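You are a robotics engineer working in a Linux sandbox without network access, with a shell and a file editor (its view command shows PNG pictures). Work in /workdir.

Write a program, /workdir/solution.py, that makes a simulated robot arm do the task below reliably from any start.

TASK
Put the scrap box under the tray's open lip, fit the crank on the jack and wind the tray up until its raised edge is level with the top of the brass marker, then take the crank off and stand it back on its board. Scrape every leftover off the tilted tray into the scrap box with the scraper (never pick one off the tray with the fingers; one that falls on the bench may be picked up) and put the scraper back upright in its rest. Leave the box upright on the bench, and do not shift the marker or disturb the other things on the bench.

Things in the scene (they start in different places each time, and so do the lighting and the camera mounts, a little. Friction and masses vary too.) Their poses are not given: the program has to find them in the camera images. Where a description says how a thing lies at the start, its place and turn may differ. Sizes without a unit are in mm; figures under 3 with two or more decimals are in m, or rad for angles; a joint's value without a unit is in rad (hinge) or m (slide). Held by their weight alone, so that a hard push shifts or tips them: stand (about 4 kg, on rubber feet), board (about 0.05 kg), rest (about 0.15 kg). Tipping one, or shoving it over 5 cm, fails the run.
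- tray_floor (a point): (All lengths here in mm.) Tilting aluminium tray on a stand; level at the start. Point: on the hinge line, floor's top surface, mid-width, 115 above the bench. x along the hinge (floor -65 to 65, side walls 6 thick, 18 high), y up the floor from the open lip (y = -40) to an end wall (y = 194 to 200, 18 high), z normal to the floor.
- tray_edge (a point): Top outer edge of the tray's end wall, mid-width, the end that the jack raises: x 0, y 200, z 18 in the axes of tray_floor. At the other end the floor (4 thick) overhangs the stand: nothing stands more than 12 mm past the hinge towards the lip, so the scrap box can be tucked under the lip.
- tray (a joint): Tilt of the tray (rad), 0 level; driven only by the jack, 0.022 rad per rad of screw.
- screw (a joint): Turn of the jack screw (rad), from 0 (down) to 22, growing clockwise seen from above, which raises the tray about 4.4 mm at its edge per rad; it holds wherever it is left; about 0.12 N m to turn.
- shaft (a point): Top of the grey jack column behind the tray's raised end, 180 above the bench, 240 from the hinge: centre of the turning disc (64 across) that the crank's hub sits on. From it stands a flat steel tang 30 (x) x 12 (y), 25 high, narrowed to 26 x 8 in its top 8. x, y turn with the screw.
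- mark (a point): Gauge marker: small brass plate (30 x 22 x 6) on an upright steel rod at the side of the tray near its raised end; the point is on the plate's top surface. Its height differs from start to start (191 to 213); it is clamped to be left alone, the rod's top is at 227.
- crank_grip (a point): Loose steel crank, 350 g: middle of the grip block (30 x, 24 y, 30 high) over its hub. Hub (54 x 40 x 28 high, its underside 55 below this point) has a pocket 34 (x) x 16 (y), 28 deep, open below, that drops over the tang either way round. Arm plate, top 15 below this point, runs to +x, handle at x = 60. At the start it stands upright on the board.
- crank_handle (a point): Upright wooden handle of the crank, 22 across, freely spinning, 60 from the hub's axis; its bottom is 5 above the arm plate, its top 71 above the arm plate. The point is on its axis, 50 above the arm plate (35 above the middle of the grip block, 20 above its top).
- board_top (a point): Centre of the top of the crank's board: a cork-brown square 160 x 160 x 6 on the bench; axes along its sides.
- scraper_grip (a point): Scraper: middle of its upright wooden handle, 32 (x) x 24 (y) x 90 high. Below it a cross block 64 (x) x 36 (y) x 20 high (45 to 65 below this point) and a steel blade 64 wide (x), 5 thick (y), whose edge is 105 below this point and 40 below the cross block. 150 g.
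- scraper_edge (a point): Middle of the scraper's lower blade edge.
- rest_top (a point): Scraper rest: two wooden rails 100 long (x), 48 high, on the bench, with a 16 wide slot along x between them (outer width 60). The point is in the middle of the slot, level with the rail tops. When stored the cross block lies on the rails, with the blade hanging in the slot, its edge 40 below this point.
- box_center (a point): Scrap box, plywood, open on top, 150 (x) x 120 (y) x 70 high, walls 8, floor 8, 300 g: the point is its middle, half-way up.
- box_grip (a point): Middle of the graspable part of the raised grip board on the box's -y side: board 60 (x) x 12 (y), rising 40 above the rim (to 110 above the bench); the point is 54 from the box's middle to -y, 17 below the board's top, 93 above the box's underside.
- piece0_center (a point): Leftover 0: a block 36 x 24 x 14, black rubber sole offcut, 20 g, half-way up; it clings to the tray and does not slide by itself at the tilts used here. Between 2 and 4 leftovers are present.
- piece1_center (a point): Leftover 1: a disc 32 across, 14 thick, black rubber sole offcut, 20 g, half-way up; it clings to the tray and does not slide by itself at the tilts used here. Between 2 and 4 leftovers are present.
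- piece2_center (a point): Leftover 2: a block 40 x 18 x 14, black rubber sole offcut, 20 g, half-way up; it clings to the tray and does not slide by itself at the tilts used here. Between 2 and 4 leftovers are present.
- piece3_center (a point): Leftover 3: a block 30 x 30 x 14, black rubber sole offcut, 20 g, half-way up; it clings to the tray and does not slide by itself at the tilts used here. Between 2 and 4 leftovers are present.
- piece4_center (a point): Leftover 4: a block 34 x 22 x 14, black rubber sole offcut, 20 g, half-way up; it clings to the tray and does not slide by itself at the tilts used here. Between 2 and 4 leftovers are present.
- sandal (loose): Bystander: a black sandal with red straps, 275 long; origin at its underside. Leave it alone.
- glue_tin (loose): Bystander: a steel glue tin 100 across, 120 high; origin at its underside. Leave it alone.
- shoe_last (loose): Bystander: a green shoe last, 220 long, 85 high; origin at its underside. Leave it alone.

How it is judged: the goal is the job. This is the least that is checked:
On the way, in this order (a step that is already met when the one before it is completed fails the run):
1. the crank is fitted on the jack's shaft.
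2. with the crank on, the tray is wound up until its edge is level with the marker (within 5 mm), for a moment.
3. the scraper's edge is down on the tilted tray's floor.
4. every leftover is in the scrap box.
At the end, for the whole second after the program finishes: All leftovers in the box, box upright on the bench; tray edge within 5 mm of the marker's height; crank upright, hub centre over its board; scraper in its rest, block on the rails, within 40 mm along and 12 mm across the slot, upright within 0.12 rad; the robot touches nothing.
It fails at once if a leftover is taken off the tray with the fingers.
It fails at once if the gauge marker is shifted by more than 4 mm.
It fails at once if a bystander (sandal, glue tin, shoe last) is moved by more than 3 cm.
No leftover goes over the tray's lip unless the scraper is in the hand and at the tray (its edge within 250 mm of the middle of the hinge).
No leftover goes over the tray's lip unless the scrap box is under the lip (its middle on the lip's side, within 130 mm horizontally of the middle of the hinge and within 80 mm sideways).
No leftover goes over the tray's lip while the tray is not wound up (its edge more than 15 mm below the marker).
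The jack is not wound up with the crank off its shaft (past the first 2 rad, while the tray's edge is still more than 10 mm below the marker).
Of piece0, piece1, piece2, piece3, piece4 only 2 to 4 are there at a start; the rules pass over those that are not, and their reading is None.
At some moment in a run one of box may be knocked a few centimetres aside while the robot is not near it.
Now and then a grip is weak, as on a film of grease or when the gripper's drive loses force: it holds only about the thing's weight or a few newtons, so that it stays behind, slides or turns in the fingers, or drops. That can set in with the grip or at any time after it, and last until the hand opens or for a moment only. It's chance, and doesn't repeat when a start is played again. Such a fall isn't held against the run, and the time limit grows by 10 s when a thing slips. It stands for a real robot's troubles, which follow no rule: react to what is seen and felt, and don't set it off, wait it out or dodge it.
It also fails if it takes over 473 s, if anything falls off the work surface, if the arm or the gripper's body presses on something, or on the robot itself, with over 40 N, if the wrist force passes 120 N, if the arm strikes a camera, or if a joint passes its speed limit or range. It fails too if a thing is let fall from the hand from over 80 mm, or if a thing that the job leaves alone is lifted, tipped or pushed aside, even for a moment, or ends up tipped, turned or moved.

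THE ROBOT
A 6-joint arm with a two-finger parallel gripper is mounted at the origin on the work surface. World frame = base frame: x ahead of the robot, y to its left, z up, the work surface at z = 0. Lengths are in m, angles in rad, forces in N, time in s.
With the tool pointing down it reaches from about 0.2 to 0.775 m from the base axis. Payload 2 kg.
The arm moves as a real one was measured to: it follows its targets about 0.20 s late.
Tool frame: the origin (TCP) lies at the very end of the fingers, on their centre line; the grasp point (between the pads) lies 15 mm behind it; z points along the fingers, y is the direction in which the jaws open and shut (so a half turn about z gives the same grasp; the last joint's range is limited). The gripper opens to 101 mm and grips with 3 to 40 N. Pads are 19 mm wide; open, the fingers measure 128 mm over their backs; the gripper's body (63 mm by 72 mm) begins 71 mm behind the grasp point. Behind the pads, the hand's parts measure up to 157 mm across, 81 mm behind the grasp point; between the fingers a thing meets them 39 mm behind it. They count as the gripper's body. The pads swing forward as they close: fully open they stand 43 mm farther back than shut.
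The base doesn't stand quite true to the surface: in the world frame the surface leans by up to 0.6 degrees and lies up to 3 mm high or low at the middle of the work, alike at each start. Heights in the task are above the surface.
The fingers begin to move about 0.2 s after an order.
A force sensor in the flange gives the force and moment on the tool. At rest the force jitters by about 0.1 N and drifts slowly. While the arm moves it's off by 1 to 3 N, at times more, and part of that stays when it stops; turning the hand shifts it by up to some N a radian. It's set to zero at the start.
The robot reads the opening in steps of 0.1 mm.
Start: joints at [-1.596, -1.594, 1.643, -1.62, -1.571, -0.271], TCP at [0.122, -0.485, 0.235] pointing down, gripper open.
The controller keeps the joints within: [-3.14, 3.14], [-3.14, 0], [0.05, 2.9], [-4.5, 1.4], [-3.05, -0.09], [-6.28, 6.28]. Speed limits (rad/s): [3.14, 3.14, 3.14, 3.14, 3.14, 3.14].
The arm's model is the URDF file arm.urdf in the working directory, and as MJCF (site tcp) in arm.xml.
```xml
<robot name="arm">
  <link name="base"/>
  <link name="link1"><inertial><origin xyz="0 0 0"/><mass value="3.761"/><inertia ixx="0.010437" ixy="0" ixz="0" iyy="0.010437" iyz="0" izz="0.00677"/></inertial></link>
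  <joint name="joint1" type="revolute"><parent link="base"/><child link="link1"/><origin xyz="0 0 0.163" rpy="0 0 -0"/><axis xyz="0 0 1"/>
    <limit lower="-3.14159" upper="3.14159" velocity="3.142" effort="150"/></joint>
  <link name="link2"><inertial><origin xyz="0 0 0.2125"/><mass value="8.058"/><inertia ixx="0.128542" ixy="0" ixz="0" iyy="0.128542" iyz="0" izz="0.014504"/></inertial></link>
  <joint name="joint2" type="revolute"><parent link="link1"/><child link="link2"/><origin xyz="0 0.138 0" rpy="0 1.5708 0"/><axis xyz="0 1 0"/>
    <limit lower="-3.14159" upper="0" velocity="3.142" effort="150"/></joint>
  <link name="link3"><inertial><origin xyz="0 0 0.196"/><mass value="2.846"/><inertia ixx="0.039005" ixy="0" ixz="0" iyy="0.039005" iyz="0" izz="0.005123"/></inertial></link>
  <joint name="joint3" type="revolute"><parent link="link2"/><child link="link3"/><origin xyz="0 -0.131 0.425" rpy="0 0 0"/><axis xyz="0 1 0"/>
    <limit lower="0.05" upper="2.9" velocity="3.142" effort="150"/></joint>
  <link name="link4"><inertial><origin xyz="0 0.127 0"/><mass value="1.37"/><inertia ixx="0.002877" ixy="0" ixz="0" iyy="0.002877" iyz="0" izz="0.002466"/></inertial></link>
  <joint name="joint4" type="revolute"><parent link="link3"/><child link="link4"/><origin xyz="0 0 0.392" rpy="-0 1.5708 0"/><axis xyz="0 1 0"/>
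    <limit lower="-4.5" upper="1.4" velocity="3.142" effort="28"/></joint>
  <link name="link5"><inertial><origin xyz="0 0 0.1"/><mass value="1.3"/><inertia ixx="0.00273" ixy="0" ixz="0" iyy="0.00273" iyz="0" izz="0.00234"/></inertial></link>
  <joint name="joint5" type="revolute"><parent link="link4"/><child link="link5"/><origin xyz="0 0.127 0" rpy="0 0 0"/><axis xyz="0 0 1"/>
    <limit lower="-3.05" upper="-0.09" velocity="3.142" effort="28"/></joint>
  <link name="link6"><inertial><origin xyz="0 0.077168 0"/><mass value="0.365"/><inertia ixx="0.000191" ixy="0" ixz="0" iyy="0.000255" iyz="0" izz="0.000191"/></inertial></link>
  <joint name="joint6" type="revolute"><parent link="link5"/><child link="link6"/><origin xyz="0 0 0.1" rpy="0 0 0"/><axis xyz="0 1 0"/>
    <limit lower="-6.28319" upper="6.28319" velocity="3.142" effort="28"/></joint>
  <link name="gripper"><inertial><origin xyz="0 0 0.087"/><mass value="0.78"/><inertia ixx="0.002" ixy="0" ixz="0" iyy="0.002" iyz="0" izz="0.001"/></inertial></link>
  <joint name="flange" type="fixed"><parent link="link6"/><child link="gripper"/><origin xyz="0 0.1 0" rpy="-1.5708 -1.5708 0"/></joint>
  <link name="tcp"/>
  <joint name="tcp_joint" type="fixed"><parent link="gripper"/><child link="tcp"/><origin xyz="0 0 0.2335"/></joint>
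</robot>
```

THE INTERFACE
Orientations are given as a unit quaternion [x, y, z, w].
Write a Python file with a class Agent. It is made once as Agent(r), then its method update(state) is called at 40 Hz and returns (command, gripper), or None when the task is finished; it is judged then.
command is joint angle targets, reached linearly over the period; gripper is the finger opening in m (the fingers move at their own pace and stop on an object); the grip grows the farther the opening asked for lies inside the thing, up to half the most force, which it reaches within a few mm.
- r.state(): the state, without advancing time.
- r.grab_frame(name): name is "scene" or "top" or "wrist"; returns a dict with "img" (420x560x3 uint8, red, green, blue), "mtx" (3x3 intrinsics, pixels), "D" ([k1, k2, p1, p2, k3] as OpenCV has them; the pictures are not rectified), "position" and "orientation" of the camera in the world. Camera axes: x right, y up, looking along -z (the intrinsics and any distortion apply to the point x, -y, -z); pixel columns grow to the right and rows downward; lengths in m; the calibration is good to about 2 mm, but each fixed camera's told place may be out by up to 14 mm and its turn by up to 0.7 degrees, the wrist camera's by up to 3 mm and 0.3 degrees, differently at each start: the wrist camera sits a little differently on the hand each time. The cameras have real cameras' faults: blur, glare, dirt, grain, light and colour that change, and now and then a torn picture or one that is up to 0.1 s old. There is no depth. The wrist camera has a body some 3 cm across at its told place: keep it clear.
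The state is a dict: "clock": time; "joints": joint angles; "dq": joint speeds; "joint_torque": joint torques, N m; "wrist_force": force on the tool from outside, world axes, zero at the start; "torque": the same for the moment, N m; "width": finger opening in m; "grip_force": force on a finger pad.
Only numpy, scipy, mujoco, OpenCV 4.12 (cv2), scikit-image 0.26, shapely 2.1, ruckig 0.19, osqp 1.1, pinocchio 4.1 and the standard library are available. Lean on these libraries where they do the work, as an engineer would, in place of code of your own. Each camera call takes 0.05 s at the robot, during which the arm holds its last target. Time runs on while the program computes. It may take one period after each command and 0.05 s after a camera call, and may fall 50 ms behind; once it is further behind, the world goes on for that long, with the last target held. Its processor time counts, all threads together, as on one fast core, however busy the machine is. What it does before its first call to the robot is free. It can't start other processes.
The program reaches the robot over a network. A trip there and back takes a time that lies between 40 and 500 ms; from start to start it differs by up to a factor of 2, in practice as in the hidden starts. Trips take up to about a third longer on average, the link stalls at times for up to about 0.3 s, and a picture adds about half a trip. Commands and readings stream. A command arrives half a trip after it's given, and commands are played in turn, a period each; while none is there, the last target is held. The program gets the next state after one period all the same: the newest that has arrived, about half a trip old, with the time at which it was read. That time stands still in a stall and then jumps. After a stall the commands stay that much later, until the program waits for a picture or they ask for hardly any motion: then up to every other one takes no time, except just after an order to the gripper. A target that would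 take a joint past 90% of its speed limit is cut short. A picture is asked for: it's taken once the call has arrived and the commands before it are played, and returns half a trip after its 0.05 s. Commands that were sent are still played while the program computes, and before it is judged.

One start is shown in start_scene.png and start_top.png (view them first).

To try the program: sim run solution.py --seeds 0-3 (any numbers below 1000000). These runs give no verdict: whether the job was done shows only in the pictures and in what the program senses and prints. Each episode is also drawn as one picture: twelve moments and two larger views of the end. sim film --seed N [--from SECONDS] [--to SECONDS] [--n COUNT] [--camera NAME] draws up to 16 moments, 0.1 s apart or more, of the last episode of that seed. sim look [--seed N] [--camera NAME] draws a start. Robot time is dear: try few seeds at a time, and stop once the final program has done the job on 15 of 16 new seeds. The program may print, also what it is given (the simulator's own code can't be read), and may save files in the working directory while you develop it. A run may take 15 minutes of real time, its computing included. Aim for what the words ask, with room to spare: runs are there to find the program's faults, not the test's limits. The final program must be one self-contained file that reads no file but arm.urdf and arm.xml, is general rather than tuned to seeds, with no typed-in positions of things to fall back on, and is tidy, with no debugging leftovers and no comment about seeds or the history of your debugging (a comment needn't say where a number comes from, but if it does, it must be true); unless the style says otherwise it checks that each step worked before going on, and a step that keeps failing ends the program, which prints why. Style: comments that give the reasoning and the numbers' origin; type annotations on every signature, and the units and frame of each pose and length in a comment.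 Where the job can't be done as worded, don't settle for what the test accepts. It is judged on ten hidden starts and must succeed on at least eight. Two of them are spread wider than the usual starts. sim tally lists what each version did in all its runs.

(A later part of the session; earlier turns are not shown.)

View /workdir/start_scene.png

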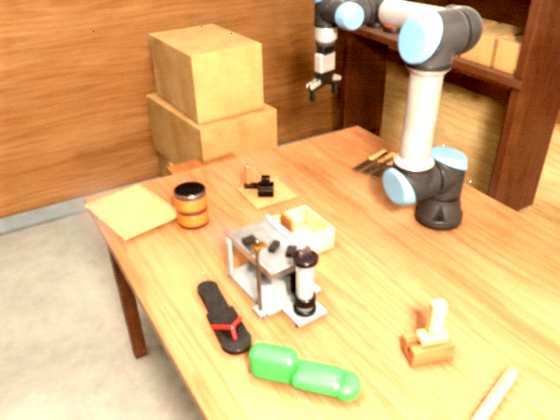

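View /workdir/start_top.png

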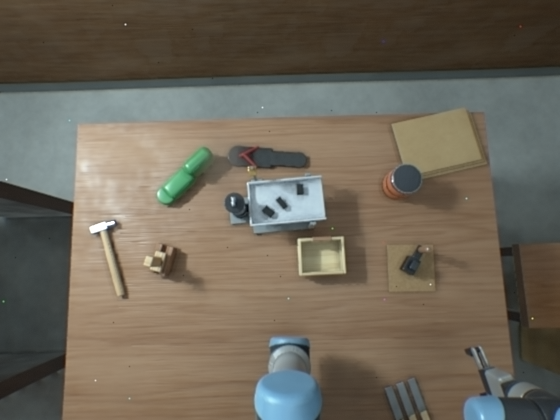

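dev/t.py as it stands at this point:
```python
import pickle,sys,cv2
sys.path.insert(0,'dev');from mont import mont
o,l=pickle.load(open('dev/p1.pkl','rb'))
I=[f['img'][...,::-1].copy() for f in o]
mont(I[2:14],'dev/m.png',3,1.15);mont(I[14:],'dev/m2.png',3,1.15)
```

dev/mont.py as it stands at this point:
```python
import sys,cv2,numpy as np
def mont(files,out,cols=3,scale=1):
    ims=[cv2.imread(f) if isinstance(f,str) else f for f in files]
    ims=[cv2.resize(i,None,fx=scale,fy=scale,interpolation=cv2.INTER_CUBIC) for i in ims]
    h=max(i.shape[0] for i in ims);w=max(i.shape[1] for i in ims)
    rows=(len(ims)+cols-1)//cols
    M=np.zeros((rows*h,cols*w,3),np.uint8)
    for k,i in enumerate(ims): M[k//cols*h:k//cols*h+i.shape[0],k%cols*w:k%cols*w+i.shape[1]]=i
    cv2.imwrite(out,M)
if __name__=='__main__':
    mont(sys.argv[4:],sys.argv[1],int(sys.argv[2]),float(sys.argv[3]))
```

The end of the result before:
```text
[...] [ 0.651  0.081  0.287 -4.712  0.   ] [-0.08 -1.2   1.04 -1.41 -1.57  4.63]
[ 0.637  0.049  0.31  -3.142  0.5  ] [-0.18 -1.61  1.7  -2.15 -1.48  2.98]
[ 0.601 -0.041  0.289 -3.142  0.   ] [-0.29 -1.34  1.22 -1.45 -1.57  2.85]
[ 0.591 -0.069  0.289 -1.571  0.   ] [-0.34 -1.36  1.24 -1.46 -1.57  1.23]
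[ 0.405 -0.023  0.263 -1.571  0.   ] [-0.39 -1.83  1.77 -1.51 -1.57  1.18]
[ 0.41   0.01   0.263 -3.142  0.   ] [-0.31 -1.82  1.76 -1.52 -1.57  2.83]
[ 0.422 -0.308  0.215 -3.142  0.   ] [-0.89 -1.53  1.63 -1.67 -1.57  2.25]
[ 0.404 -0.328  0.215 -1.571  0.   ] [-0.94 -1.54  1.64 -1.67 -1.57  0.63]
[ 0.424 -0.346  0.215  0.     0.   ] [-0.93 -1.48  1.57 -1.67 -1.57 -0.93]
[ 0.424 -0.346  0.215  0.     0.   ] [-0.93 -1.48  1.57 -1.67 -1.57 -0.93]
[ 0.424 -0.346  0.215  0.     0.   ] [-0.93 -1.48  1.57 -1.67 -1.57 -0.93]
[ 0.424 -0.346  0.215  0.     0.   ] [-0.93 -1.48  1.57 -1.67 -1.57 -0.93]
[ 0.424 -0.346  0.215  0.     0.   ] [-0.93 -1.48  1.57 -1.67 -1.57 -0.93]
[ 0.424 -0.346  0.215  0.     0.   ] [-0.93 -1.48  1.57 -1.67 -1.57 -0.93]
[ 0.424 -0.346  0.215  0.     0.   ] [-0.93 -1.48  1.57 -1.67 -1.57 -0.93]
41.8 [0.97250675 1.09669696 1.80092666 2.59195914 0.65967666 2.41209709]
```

```bash
cd /workdir; time sim run dev/p1.py --seeds 0; python dev/t.py
```

View /workdir/dev/m.png

View /workdir/dev/m2.png

```text
seed 0: ran (63.47 s, 0.18 s of it while the program computed)
  peaks (forces smoothed over 0.04 s; joint_speed as a share of its limit): {'wrist_N': 1.67, 'joint_speed': 0.74}
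seed 0 drawn, picture: /workdir/pics/film_3_0.png
1 run

real	1m24.684s
user	0m0.047s
sys	0m0.009s
```

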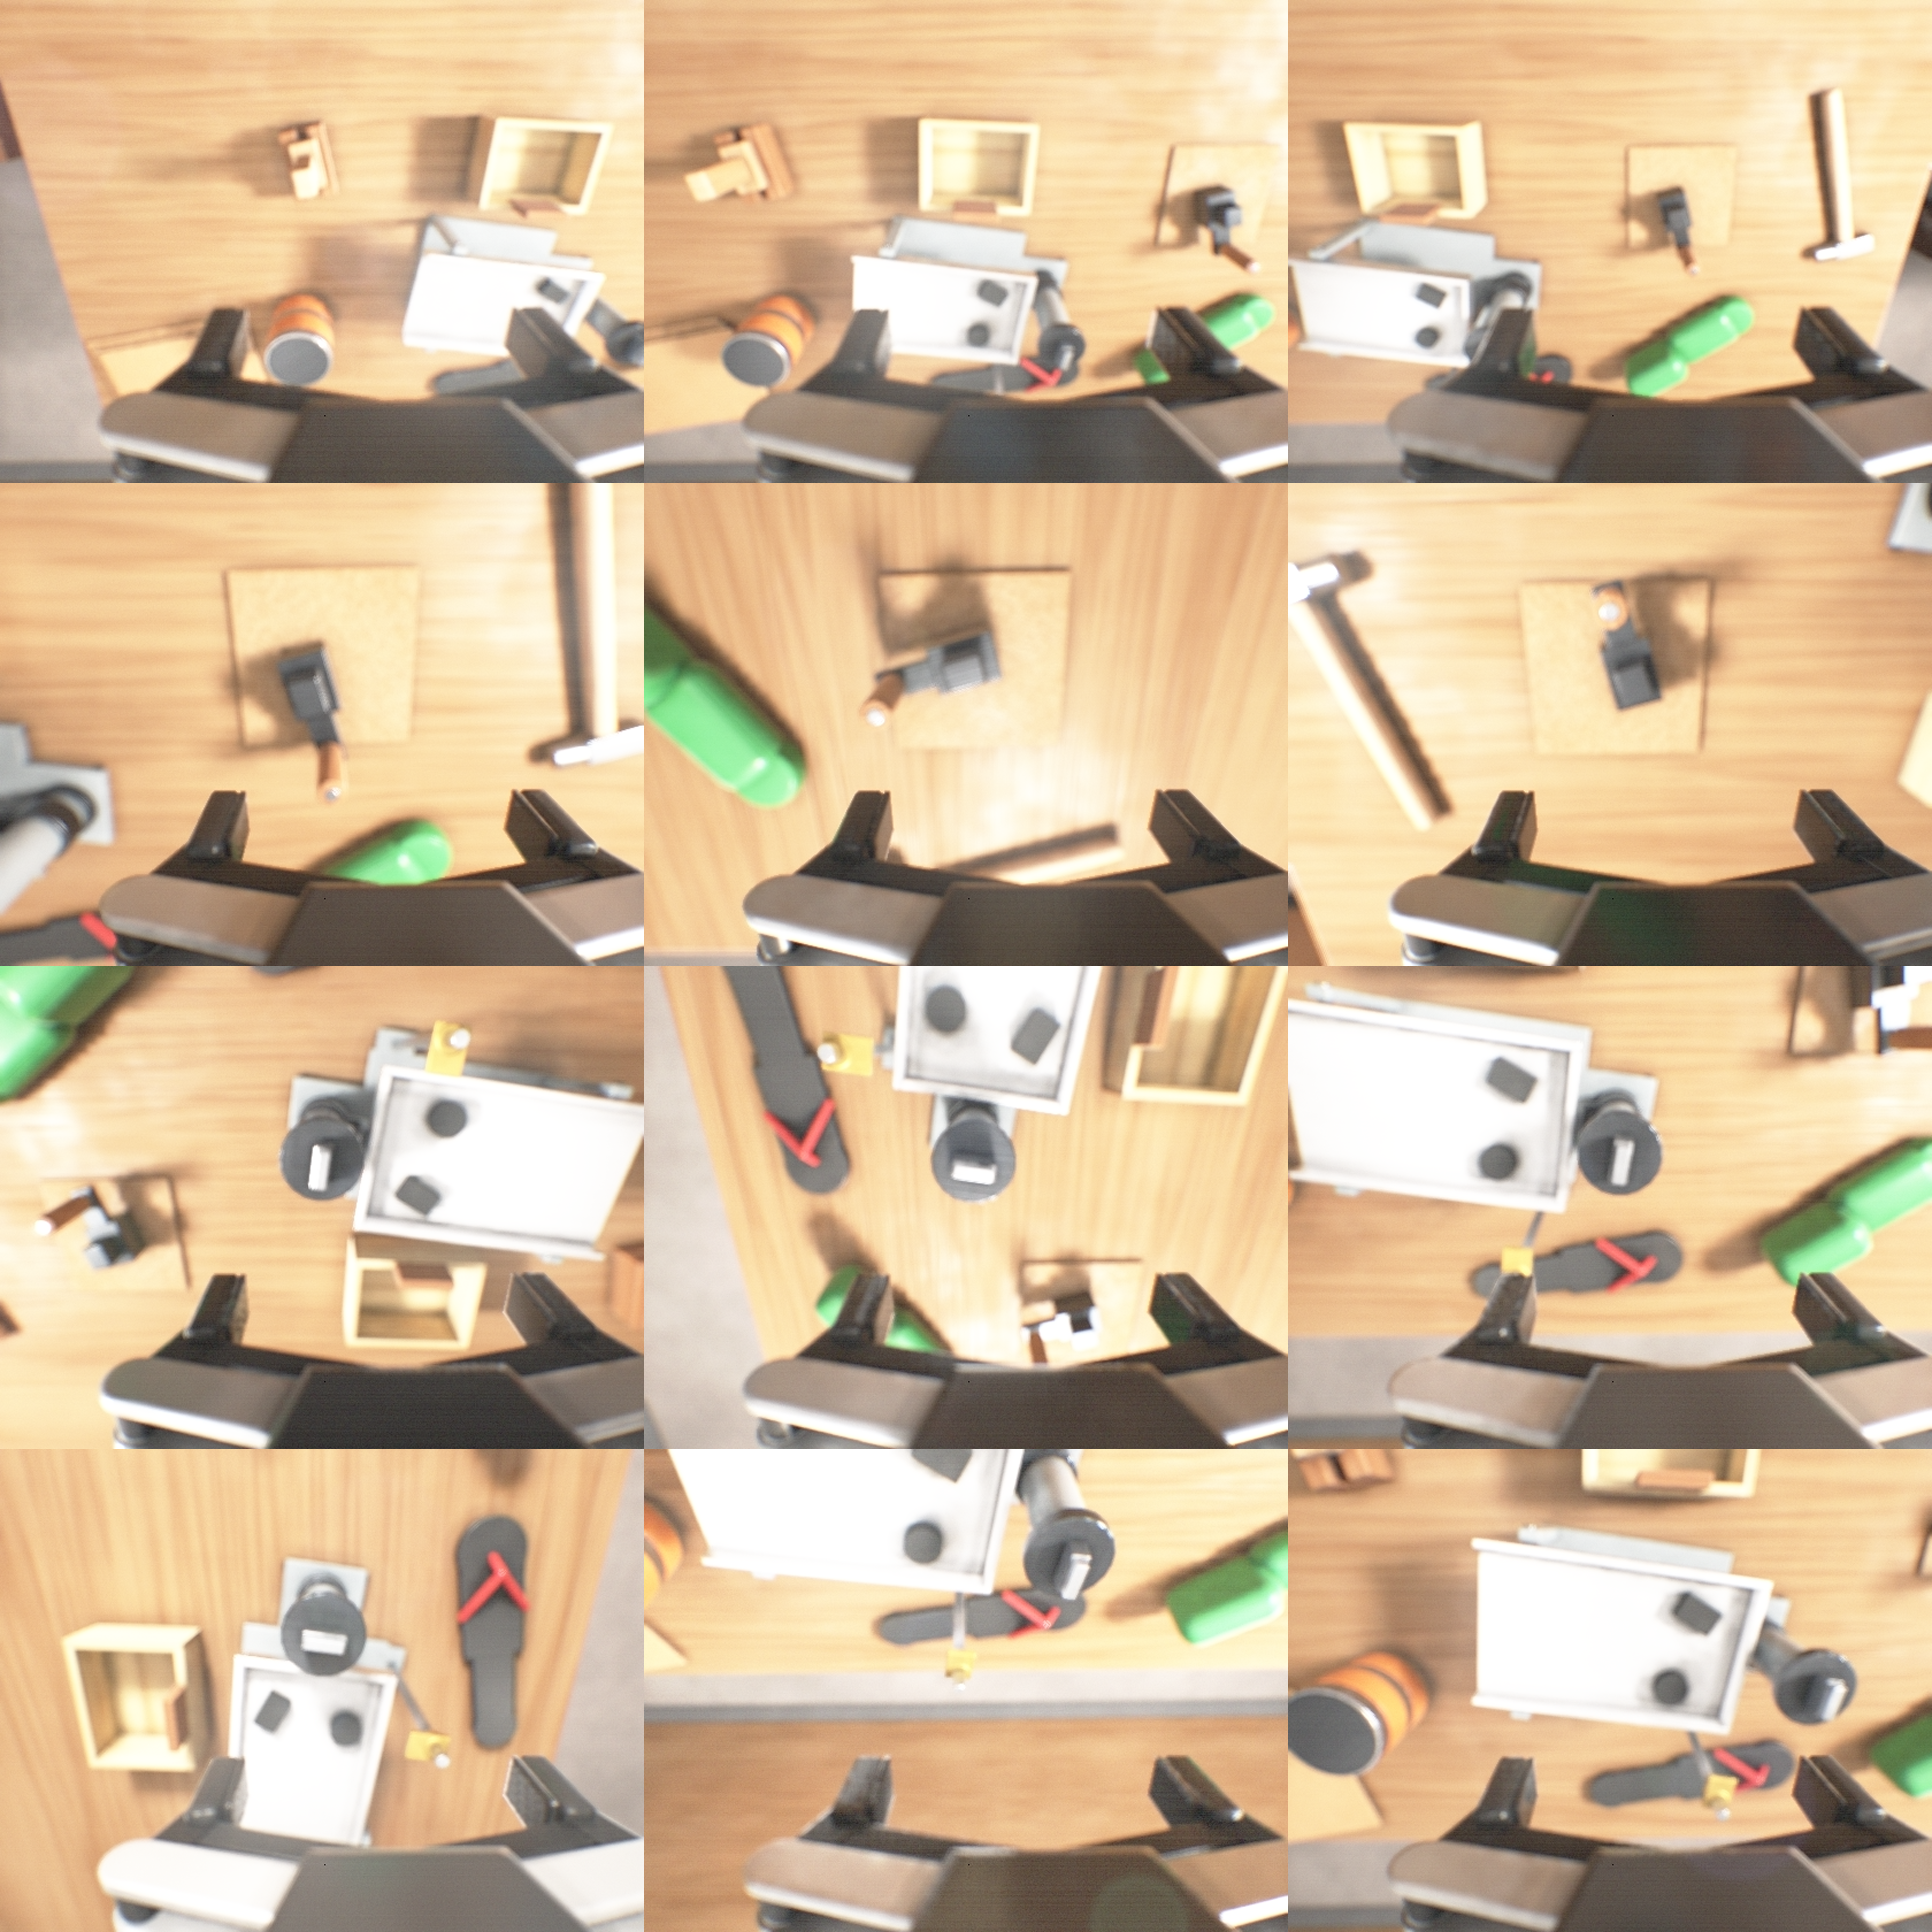

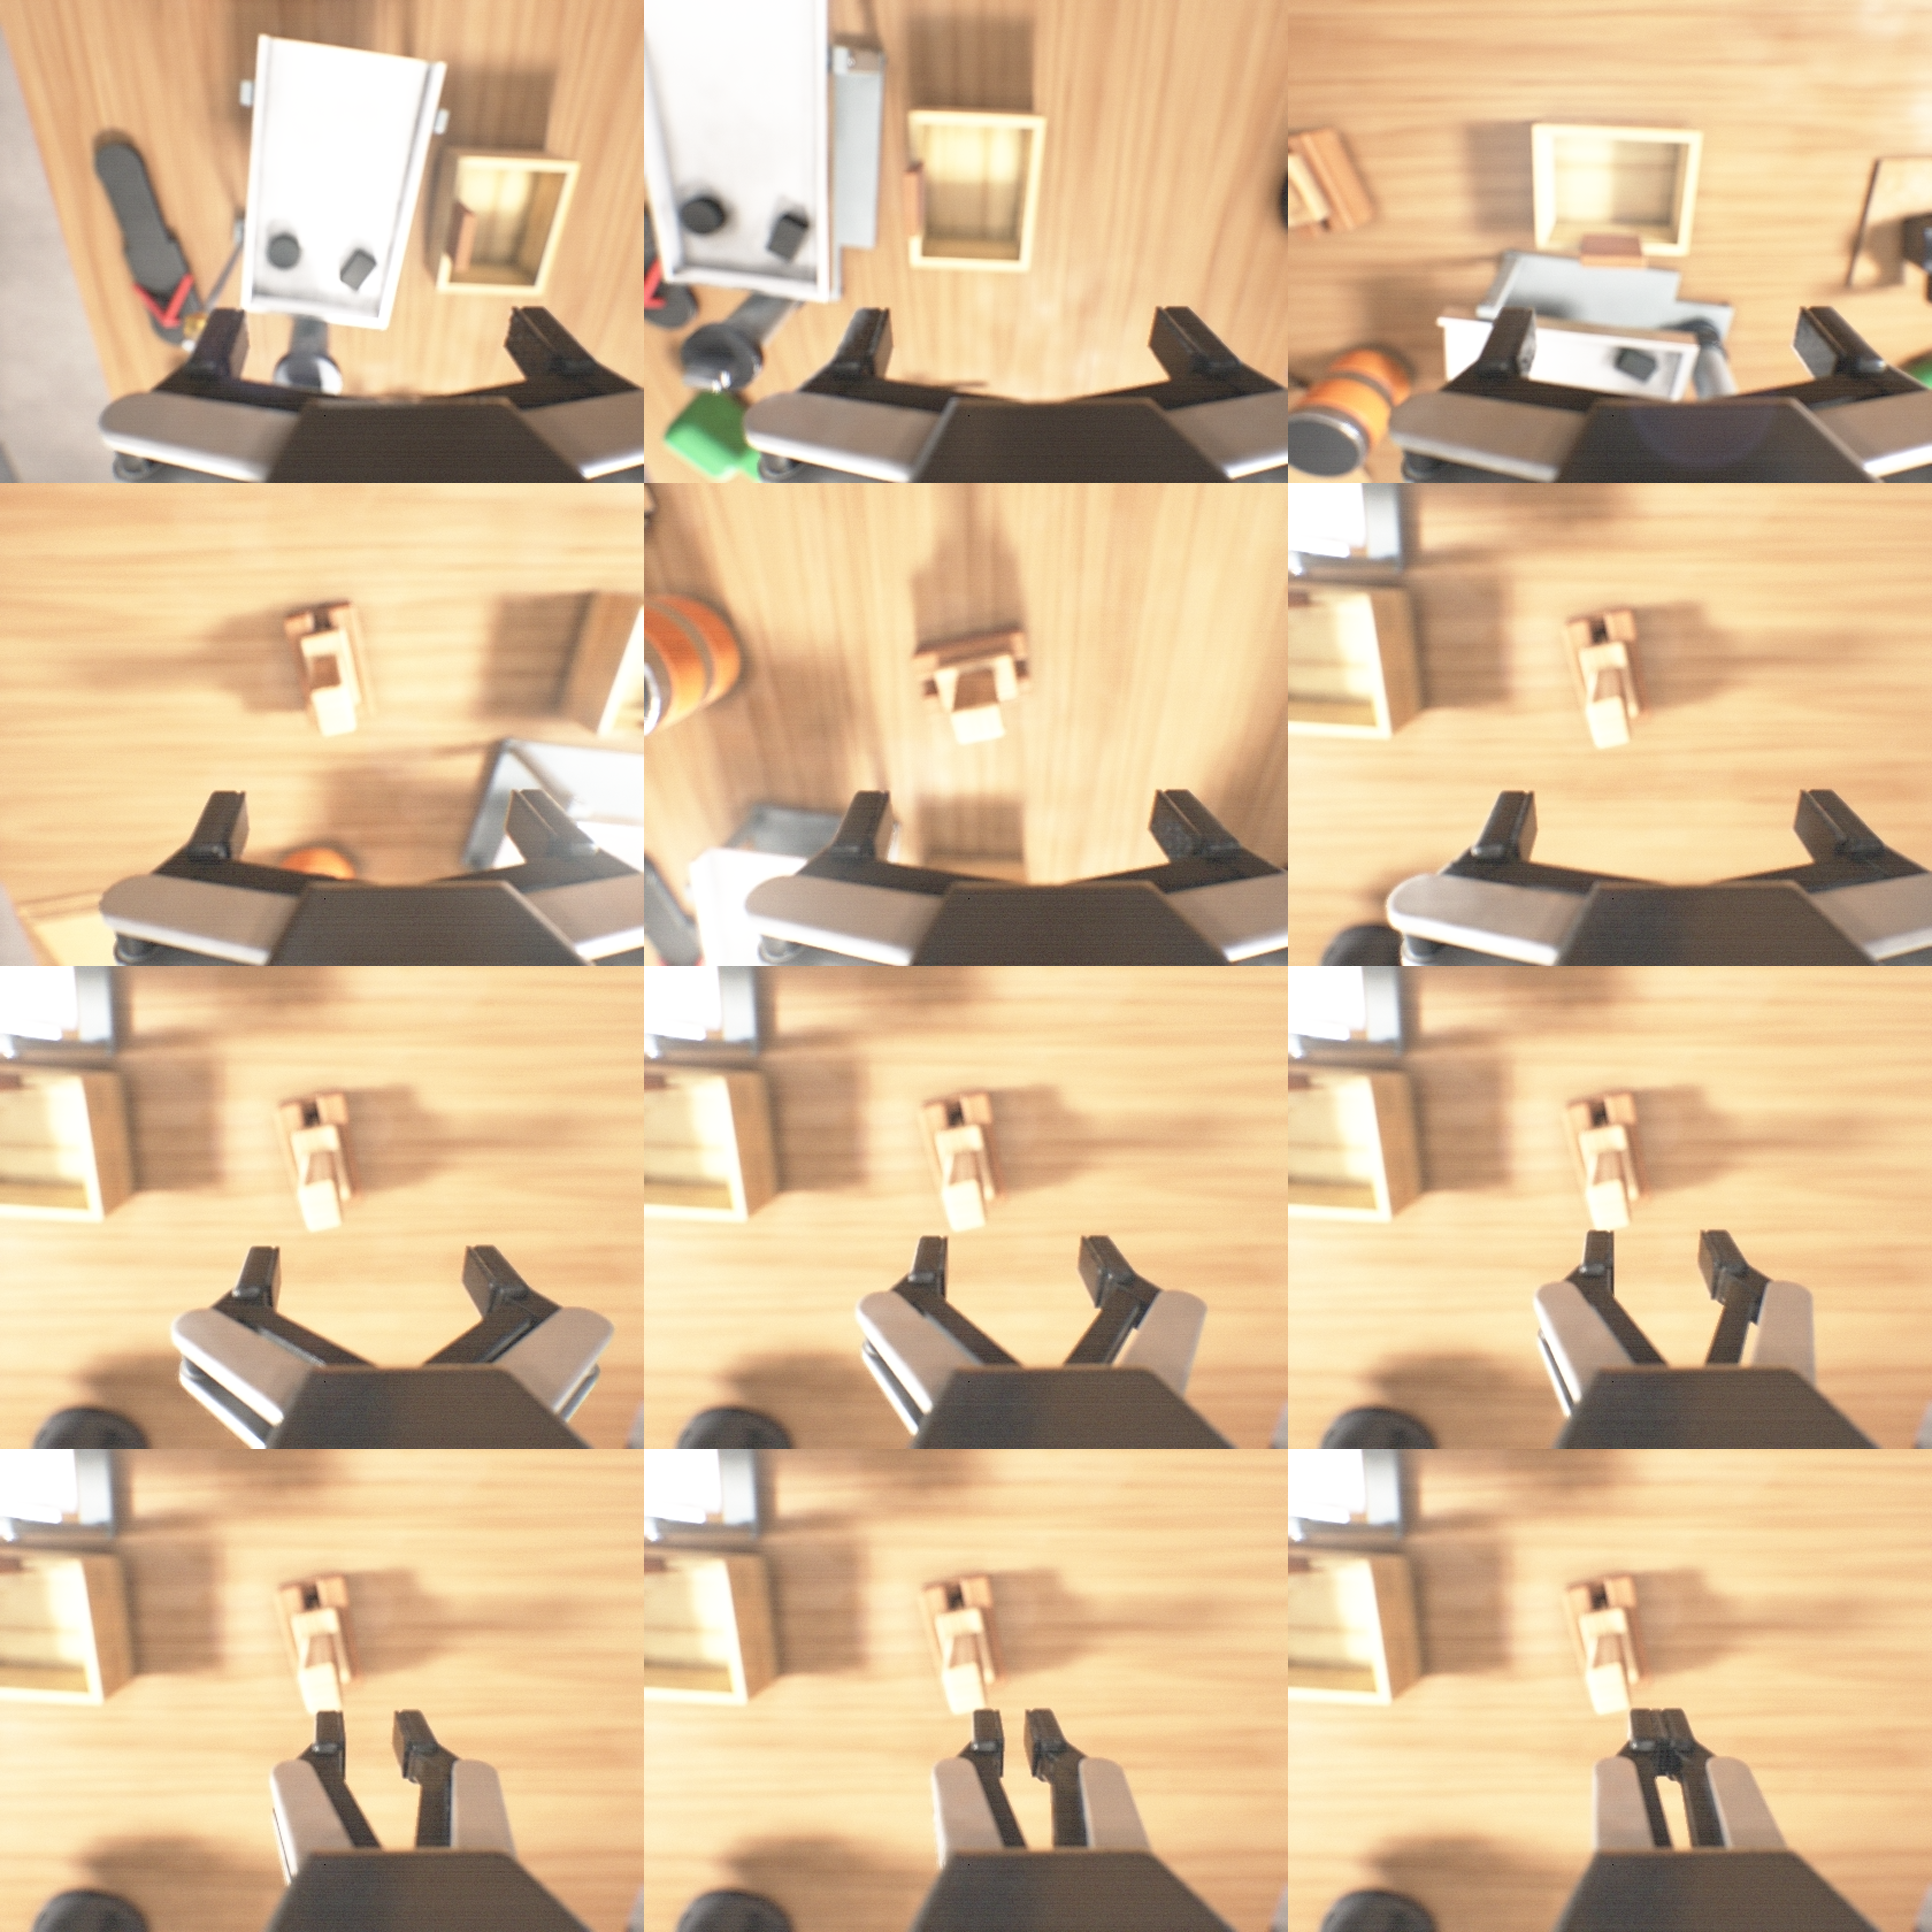

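```bash
cd /workdir; python - <<'E'
import pickle
o,l=pickle.load(open('dev/p1.pkl','rb'))
print([(f['tag'],round(f['st']['clock'],1)) for f in o])
E
sim film --seed 0 --from 17.5 --to 17.5 --n 1 --camera wrist; python -c "
import cv2,glob,os
f=max(glob.glob('pics/*'),key=os.path.getmtime);print(f,cv2.imread(f).shape)"
```

```text
[('top', 0.5), ('scene', 1.3), ('survey', 5.0), ('survey', 7.7), ('survey', 10.3), ('crank', 12.9), ('crank', 15.6), ('crank', 18.4), ('shaft', 21.1), ('shaft', 23.7), ('shaft', 26.5), ('shaft', 29.4), ('mark', 32.2), ('tray', 34.0), ('tray', 36.8), ('box', 38.9), ('box', 41.7), ('rest', 44.5), ('rest', 47.2), ('rest', 50.1), ('grip', 52.0), ('grip', 53.9), ('grip', 55.9), ('grip', 57.8), ('grip', 59.8), ('grip', 61.7)]
picture: /workdir/pics/part_0_0.png
pics/part_0_0.png (450, 1200, 3)
```

```bash
cd /workdir; i=0; for t in 12.6 15.3 18.1 20.8 23.4 29.1 31.9 38.6 44.2 46.9 49.8 10.0; do f=$(sim film --seed 0 --from $t --to $t --n 1 --camera wrist | awk '{print $2}'); python -c "
import cv2;i=cv2.imread('$f')[:450,:600];cv2.imwrite('dev/c_$i.png',i[20:320,130:470])"; i=$((i+1)); done; python dev/mont.py dev/m.png 4 1.45 dev/c_{0..11}.png
```

View /workdir/dev/m.png

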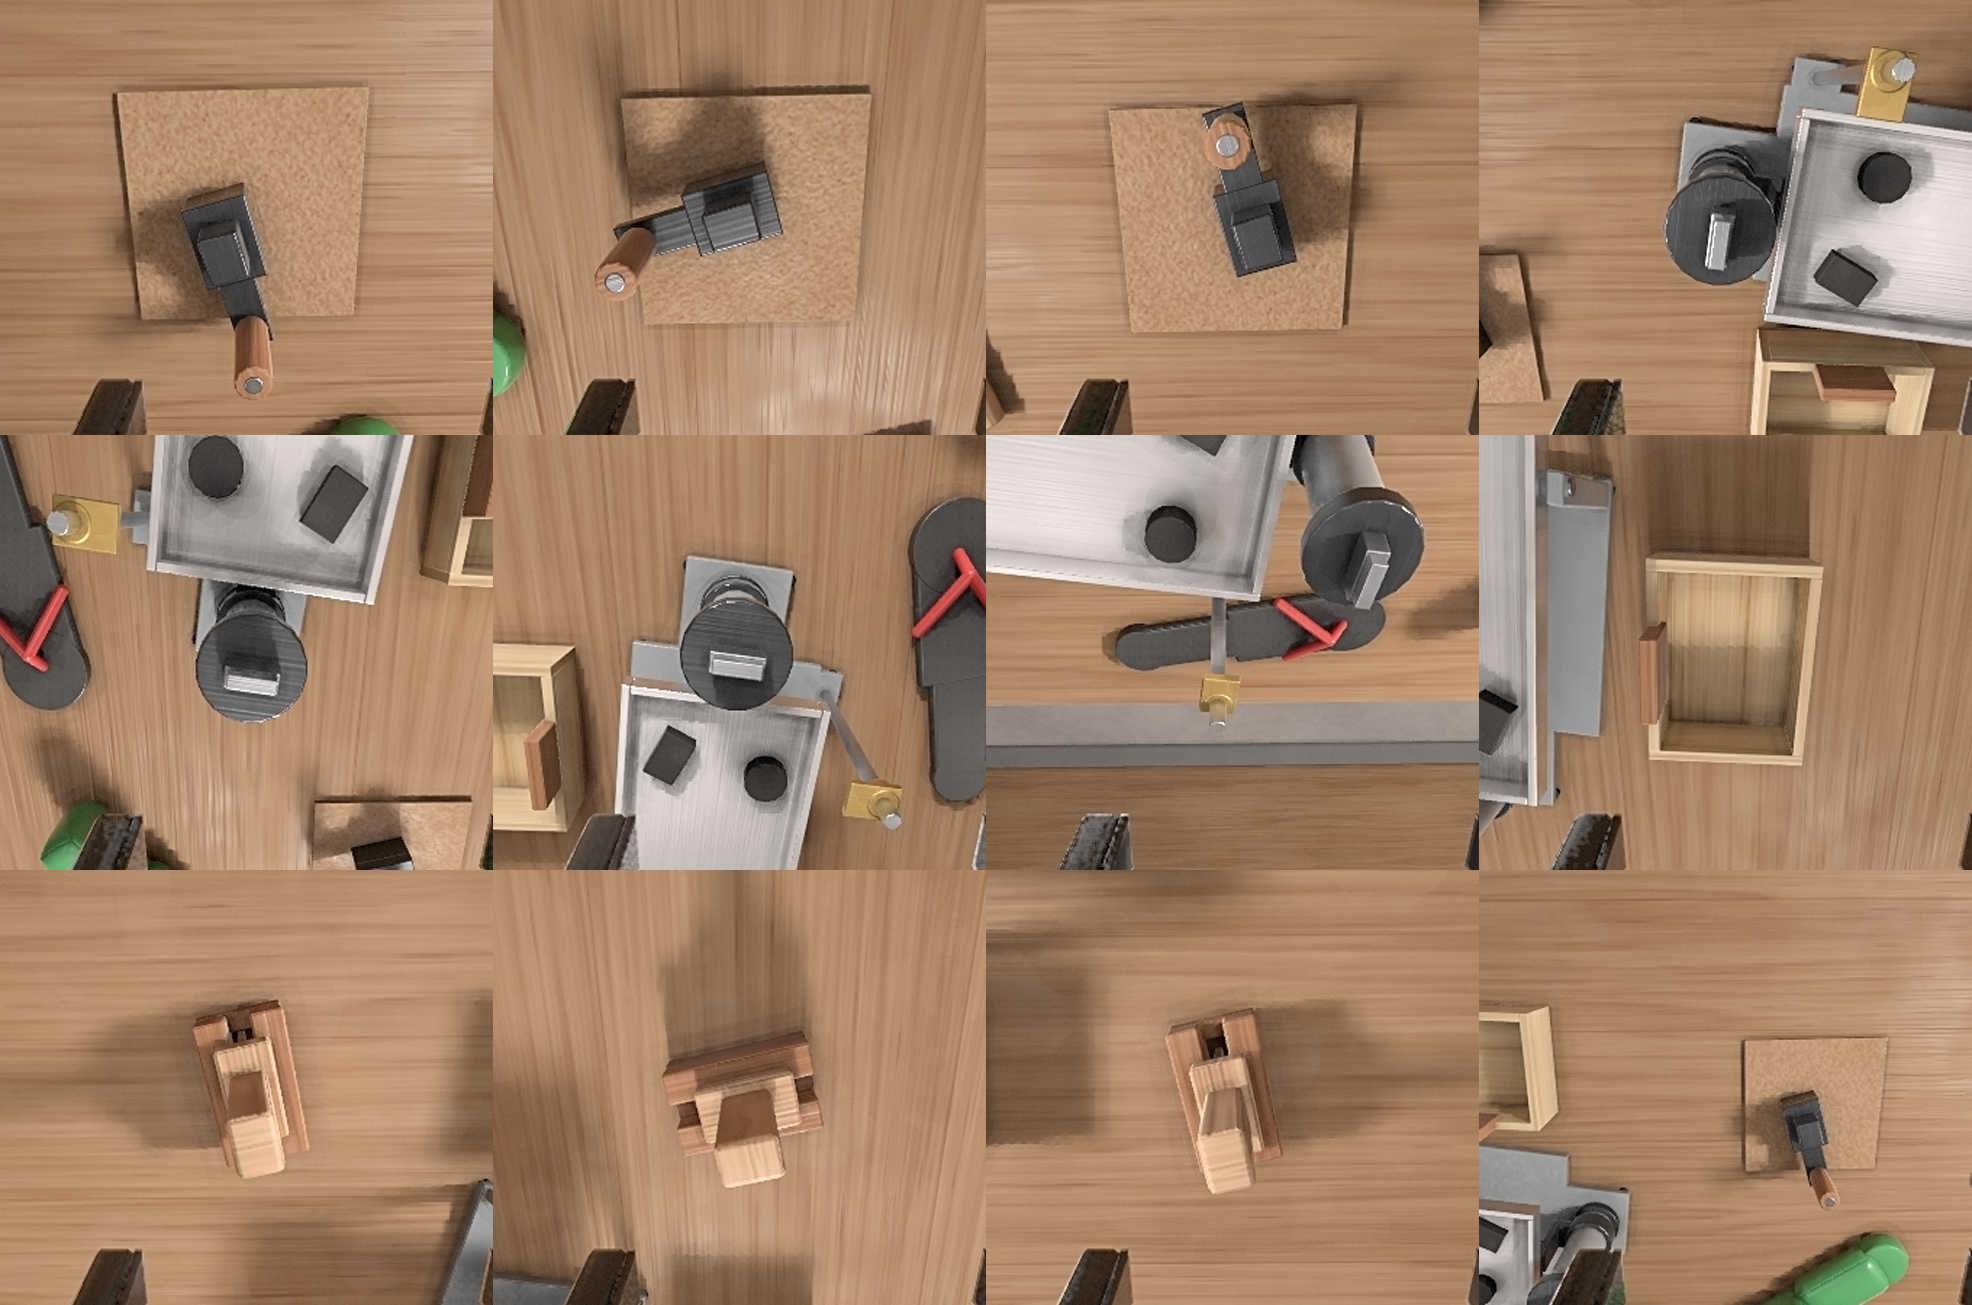

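```bash
cd /workdir; mkdir -p src; cat > src/a_head.py <<'E'
"""Set the scrap box, wind the tray up with the crank, scrape it clean, and put the tools away.

Things are found by laying edge models, built from the task's dimensions, over wrist-camera
pictures. The job is one generator that yields once per control period.

Conventions: lengths in m, angles in rad, forces in N, times in s, unless a comment says mm.
A Pose is a 4x4 matrix; it is in the world (base) frame unless a comment names another.
"""
from __future__ import annotations

from collections import deque
from collections.abc import Callable, Generator, Iterable, Sequence
from dataclasses import dataclass
from itertools import product
from typing import Any

import cv2
import mujoco
import numpy as np
from ruckig import InputParameter, Ruckig, Trajectory
from scipy.ndimage import maximum_filter
from scipy.spatial.transform import Rotation

Array = np.ndarray
Pose = np.ndarray
Step = Generator[None, None, Any]  # a part of the job; yields once per control period

MM = 1e-3
PERIOD = 0.025  # s, the 40 Hz of the interface


class Failure(Exception):
    """A step that cannot be made to work; the message says why."""


# ---------------------------------------------------------------------------- poses

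def pose(xyz: Sequence[float] = (0, 0, 0), rotvec: Sequence[float] = (0, 0, 0)) -> Pose:
    """Pose from a shift (m) and a rotation vector (rad)."""
    out = np.eye(4)
    out[:3, :3] = cv2.Rodrigues(np.array(rotvec, float))[0]
    out[:3, 3] = xyz
    return out


def inv(a: Pose) -> Pose:
    return np.linalg.inv(a)


def apply(a: Pose, points: Array | Sequence[float]) -> Array:
    """Points (m) given in frame a, expressed in a's parent frame."""
    return np.asarray(points) @ a[:3, :3].T + a[:3, 3]


def turn_of(a: Pose) -> Array:
    """Rotation vector (rad) of a pose."""
    return Rotation.from_matrix(a[:3, :3]).as_rotvec()


def yaw_of(a: Pose) -> float:
    """Heading (rad) of a pose's x axis."""
    return float(np.arctan2(a[1, 0], a[0, 0]))


def lean_of(a: Pose) -> float:
    """Angle (rad) between a pose's z axis and its parent's."""
    return float(np.arccos(np.clip(a[2, 2], -1, 1)))


def wrap(angle: float, period: float = 2 * np.pi) -> float:
    return (angle + period / 2) % period - period / 2


def raised(a: Pose, height: float) -> Pose:
    """The pose shifted up the world's z by height (m)."""
    return pose((0, 0, height)) @ a


def hand_down(xyz: Sequence[float], yaw: float, pitch: float = 0.0) -> Pose:
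    """Tool pose pointing down at xyz (m), its x axis (the camera's side) heading yaw (rad).

    A positive pitch (rad) lowers the camera's side, so that the camera looks more from the side.
    """
    return pose(xyz, (0, 0, yaw)) @ pose(rotvec=(0, pitch, 0)) @ pose(rotvec=(np.pi, 0, 0))


E
cat > src/b_model.py <<'E'
# ---------------------------------------------------------------------------- shapes

@dataclass(frozen=True)
class Solid:
    """An axis-aligned block, or the upright cylinder inside it; m, in its thing's frame."""
    centre: Array
    half: Array
    is_round: bool = False

    def contains(self, points: Array) -> Array:
        rel = np.abs(points - self.centre) / self.half
        across = np.hypot(rel[:, 0], rel[:, 1]) if self.is_round else rel[:, :2].max(axis=1)
        return (across < 1) & (rel[:, 2] < 1)


def block(x0: float, x1: float, y0: float, y1: float, z0: float, z1: float) -> Solid:
    """Block between the given bounds (mm)."""
    low, high = np.array([x0, y0, z0]) * MM, np.array([x1, y1, z1]) * MM
    return Solid((low + high) / 2, (high - low) / 2)


def rod(x: float, y: float, radius: float, z0: float, z1: float) -> Solid:
    """Upright cylinder (mm)."""
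    around = block(x - radius, x + radius, y - radius, y + radius, z0, z1)
    return Solid(around.centre, around.half, True)


# Sizes (mm) are the task's. Those it leaves out were measured in wrist pictures: the crank's arm
# plate, the marker's rod, the jack's column, the stand's feet, the hand and the bystanders.
SHAPES: dict[str, list[Solid]] = {
    # Origin on the bench under the middle of the hinge; axes as the level tray's.
    "stand": [rod(0, 240, 32, 172, 180)],
    # Frame of tray_floor.
    "tray": [block(-65, 65, -40, 194, -4, 0), block(-71, -65, -40, 194, -4, 18),
             block(65, 71, -40, 194, -4, 18), block(-71, 71, 194, 200, -4, 18)],
    # Frame of shaft.
    "tang": [block(-15, 15, -6, 6, 0, 17), block(-13, 13, -4, 4, 17, 25)],
    # Origin in the middle of the plate's top.
    "marker": [block(-15, 15, -11, 11, -6, 0)],
    # Origin in the middle of the hub's underside, the handle towards +x.
    "crank": [block(-27, 27, -20, 20, 0, 40), block(27, 74, -12, 12, 32, 40),
              block(-15, 15, -12, 12, 40, 70), rod(60, 0, 11, 45, 111)],
    # Origin in the middle of the blade's edge.
    "scraper": [block(-32, 32, -2.5, 2.5, 0, 40), block(-32, 32, -18, 18, 40, 60),
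                block(-16, 16, -12, 12, 60, 150)],
    # Origin on the bench under the middle of the slot.
    "rest": [block(-50, 50, -30, -8, 0, 48), block(-50, 50, 8, 30, 0, 48)],
    # Origin in the middle of the underside.
    "box": [block(-75, 75, -60, 60, 0, 8), block(-75, -67, -60, 60, 8, 70),
            block(67, 75, -60, 60, 8, 70), block(-67, 67, -60, -52, 8, 70),
            block(-67, 67, 52, 60, 8, 70), block(-30, 30, -60, -48, 70, 110)],
    # Tool frame. The fingers' origins are at the inner edge of their tips.
    "palm": [block(-32, 32, -36, 36, -235, -86), block(-17, 17, -79, 79, -110, -78)],
    "left": [block(-11, 11, 0, 14, -34, 0), block(-17, 17, -6, 28, -62, -32)],
    "right": [block(-11, 11, -14, 0, -34, 0), block(-17, 17, -28, 6, -62, -32)],
}
HAND_PARTS = ("palm", "left", "right")


def finger_setback(width: float) -> float:
    """How far (m) the fingertips stand behind the TCP at an opening (m).

    They swing on links; a 55 mm link set 3.2 mm out gives the stated 43 mm at full opening.
    """
    link, offset = 55 * MM, 3.2 * MM
    return float(np.sqrt(link**2 - offset**2) - np.sqrt(link**2 - (width / 2 + offset) ** 2))


def crease_samples(solids: Sequence[Solid], spacing: float) -> tuple[Array, Array]:
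    """Points (m, thing's frame) about spacing apart on a thing's edges, and unit tangents."""
    rows = []  # point, and the normals of the two faces that meet there
    axes = np.eye(3)
    for solid in solids:
        if solid.is_round:
            count = int(2 * np.pi * solid.half[0] / spacing)
            for angle, side in product(np.arange(count) * 2 * np.pi / count, (-1, 1)):
                out = np.array([np.cos(angle), np.sin(angle), 0])
                rows.append((solid.centre + (out + side * axes[2]) * solid.half, out, axes[2]))
            continue
        for along, a, b in product(range(3), (-1, 1), (-1, 1)):
            first, second = a * axes[(along + 1) % 3], b * axes[(along + 2) % 3]
            count = round(2 * solid.half[along] / spacing)
            for share in (2 * np.arange(count) + 1) / max(count, 1) - 1:
                corner = first + second + share * axes[along]
                rows.append((solid.centre + corner * solid.half, first, second))
    points, first, second = np.array(rows).transpose(1, 0, 2)
    # Where two solids join flush, an even number of the four quadrants is filled: no edge shows.
    filled = sum(np.any([s.contains(points + 0.2 * MM * (a * first + b * second)) for s in solids], 0)
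                 for a, b in product((-1, 1), (-1, 1)))
    keep = filled % 2 == 1
    return points[keep], np.cross(first, second)[keep]


def outline_samples(solid: Solid, eye: Array, spacing: float) -> tuple[Array, Array]:
    """Points and tangents on a cylinder's two sides as seen from eye (m, thing's frame)."""
    to_eye = (eye - solid.centre)[:2]
    spread = np.arccos(min(1.0, solid.half[0] / np.linalg.norm(to_eye)))
    heights = np.arange(-solid.half[2] + spacing / 2, solid.half[2], spacing)
    points = np.array([solid.centre + (solid.half[0] * np.cos(a), solid.half[0] * np.sin(a), z)
                       for a in np.arctan2(to_eye[1], to_eye[0]) + np.array([-spread, spread])
                       for z in heights]).reshape(-1, 3)
    return points, np.tile([0.0, 0.0, 1.0], (len(points), 1))


# Small things get closer samples (m), so that they have enough of them.
SPACING = {name: (3 if name in ("tang", "marker") else 7 if name in ("tray", "box") else 4) * MM
           for name in SHAPES}
CREASES = {name: crease_samples(solids, SPACING[name]) for name, solids in SHAPES.items()}


class Twin:
    """The shapes as a MuJoCo model, for lines of sight and clearances."""

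    def __init__(self) -> None:
        spec = mujoco.MjSpec()
        for name, solids in SHAPES.items():
            body = spec.worldbody.add_body(name=name, mocap=True)
            for s in solids:
                kind = mujoco.mjtGeom.mjGEOM_CYLINDER if s.is_round else mujoco.mjtGeom.mjGEOM_BOX
                size = (s.half[0], s.half[2], 0) if s.is_round else s.half
                body.add_geom(type=kind, size=size, pos=s.centre)
        self.model = spec.compile()
        self.data = mujoco.MjData(self.model)

    def arrange(self, poses: dict[str, Pose], hand: Pose, width: float) -> None:
        """Set out the given things, and the hand at an opening (m); the others go far below."""
        back = -finger_setback(width)
        poses = poses | {"palm": hand, "left": hand @ pose((0, width / 2, back)),
                         "right": hand @ pose((0, -width / 2, back))}
        for i, name in enumerate(SHAPES):
            where = poses.get(name, pose((0, 0, -10)))
            self.data.mocap_pos[i] = where[:3, 3]
            mujoco.mju_mat2Quat(self.data.mocap_quat[i], where[:3, :3].flatten())
        mujoco.mj_kinematics(self.model, self.data)
        mujoco.mj_comPos(self.model, self.data)

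    def in_sight(self, eye: Array, points: Array) -> Array:
        """Which points (m, world) have a free line to the eye."""
        rays = points - eye
        lengths = np.linalg.norm(rays, axis=1)
        geoms, hits = np.zeros(len(rays), np.int32), np.zeros(len(rays))
        mujoco.mj_multiRay(self.model, self.data, eye, (rays / lengths[:, None]).ravel(), None, 1, -1,
                           geoms, hits, None, len(rays), 5.0)
        return (hits < 0) | (hits > lengths - 0.7 * MM)


E
python -c "
import mujoco;print(mujoco.__version__);print(mujoco.mj_multiRay.__doc__)"
cat > dev/t.py <<'E'
import pickle,sys,numpy as np
exec(open('dev/core.py').read())
np.set_printoptions(precision=2,suppress=True)
o,l=pickle.load(open('dev/p1.pkl','rb'))
for f in o[2:]:
    p,R=fk(f['st']['joints']);p2,R2=fk(f['q'])
    print(f['tag'],R.T@(f['position']-p)*1e3,(p-p2)*1e3,np.degrees(Ro.from_matrix(R.T@Ro.from_quat(f['orientation']).as_matrix()).as_rotvec()),f['st']['wrist_force'],f['st']['width'])
E
python dev/t.py
```

```text
3.10.0
mj_multiRay(m: mujoco._structs.MjModel, d: mujoco._structs.MjData, pnt: typing.Annotated[numpy.typing.NDArray[numpy.float64], "[3, 1]"], vec: typing.Annotated[numpy.typing.NDArray[numpy.float64], "[m, 1]"], geomgroup: typing.Annotated[numpy.typing.NDArray[numpy.uint8], "[6, 1]"] | None, flg_static: bool, bodyexclude: typing.SupportsInt | typing.SupportsIndex, geomid: typing.Annotated[numpy.typing.NDArray[numpy.int32], "[m, 1]", "flags.writeable"], dist: typing.Annotated[numpy.typing.NDArray[numpy.float64], "[m, 1]", "flags.writeable"], normal: typing.Annotated[numpy.typing.NDArray[numpy.float64], "[m, 1]", "flags.writeable"] | None, nray: typing.SupportsInt | typing.SupportsIndex, cutoff: typing.SupportsFloat | typing.SupportsIndex) -> None

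Intersect multiple rays emanating from a single point, compute normals if given. Similar semantics to mj_ray, but vec, normal and dist are arrays. Geoms further than cutoff are ignored.

survey [  87.63  -19.33 -172.8 ] [-0.01 -0.02 -0.01] [114.81 114.77  23.15] [  5.99 -12.69  -0.32] 0.100776
survey [  87.38  -19.04 -172.84] [-0. -0.  0.] [114.81 114.78  23.15] [  7.   -12.35  -0.37] 0.100776
survey [  87.37  -19.07 -172.84] [-0. -0.  0.] [114.81 114.78  23.14] [  6.32 -12.9    0.27] 0.100776
crank [  87.41  -19.04 -172.94] [-0. -0. -0.] [114.81 114.78  23.14] [  6.48 -12.21   0.  ] 0.100776
crank [  87.38  -18.95 -172.85] [-0. -0. -0.] [114.78 114.81  23.15] [ 1.86 -0.75  0.19] 0.100776
crank [  87.38  -18.97 -172.84] [ 0. -0.  0.] [114.79 114.81  23.15] [-10.03  -4.36   0.06] 0.100776
shaft [  87.34  -19.08 -172.81] [-0.    0.01 -0.01] [114.81 114.78  23.15] [-10.23  -4.43   0.01] 0.100776
shaft [  87.37  -19.11 -172.85] [-0.   -0.01 -0.01] [114.88 114.7   23.13] [ 1.83 -0.79  0.  ] 0.100776
shaft [  87.38  -19.14 -172.84] [-0. -0.  0.] [114.89 114.68  23.13] [  5.82 -12.59  -0.3 ] 0.100776
shaft [  87.38  -19.09 -172.85] [-0. -0. -0.] [114.86 114.72  23.13] [ -5.82 -16.6   -0.16] 0.100776
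mark [  87.31  -18.73 -172.89] [-0. -0.  0.] [114.77 114.91  23.18] [  5.98 -12.05   4.07] 0.100776
tray [  87.41  -18.88 -172.77] [ 0.01  0.01 -0.  ] [114.78 114.76  23.19] [  6.21 -12.09  -0.04] 0.100776
tray [  87.38  -18.9  -172.85] [-0.  0. -0.] [114.75 114.85  23.16] [ 1.63  0.06 -0.13] 0.100776
box [  87.4   -19.09 -172.88] [ 0.01 -0.    0.  ] [114.81 114.78  23.15] [ 2.15 -0.38 -0.16] 0.100776
box [  87.37  -19.06 -172.85] [-0.  0. -0.] [114.84 114.74  23.14] [  6.71 -12.23  -0.22] 0.100776
rest [  87.38  -18.94 -172.85] [-0.  0. -0.] [114.81 114.78  23.15] [  6.3  -12.34  -0.22] 0.100776
rest [  87.38  -18.94 -172.85] [-0. -0. -0.] [114.77 114.82  23.15] [2.11 0.11 0.08] 0.100776
rest [  87.38  -18.98 -172.84] [0. 0. 0.] [114.8  114.79  23.15] [-10.03  -4.97  -0.42] 0.100776
grip [  87.38  -18.99 -172.85] [-0. -0.  0.] [114.81 114.78  23.14] [-10.01  -4.91  -0.32] 0.079968
grip [  87.38  -18.99 -172.85] [-0. -0.  0.] [114.81 114.78  23.14] [-10.    -4.99  -0.3 ] 0.059976
grip [  87.38  -19.   -172.84] [-0. -0.  0.] [114.81 114.78  23.14] [-9.96 -5.01 -0.35] 0.039984
grip [  87.38  -18.99 -172.85] [-0. -0.  0.] [114.81 114.78  23.14] [-10.14  -4.82  -0.18] 0.023936
grip [  87.38  -18.99 -172.84] [0. 0. 0.] [114.81 114.78  23.14] [-10.24  -4.63  -0.33] 0.011968
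grip [  87.38  -18.99 -172.84] [ 0. -0.  0.] [114.81 114.78  23.15] [-9.76 -4.81 -0.35] -0.0
```

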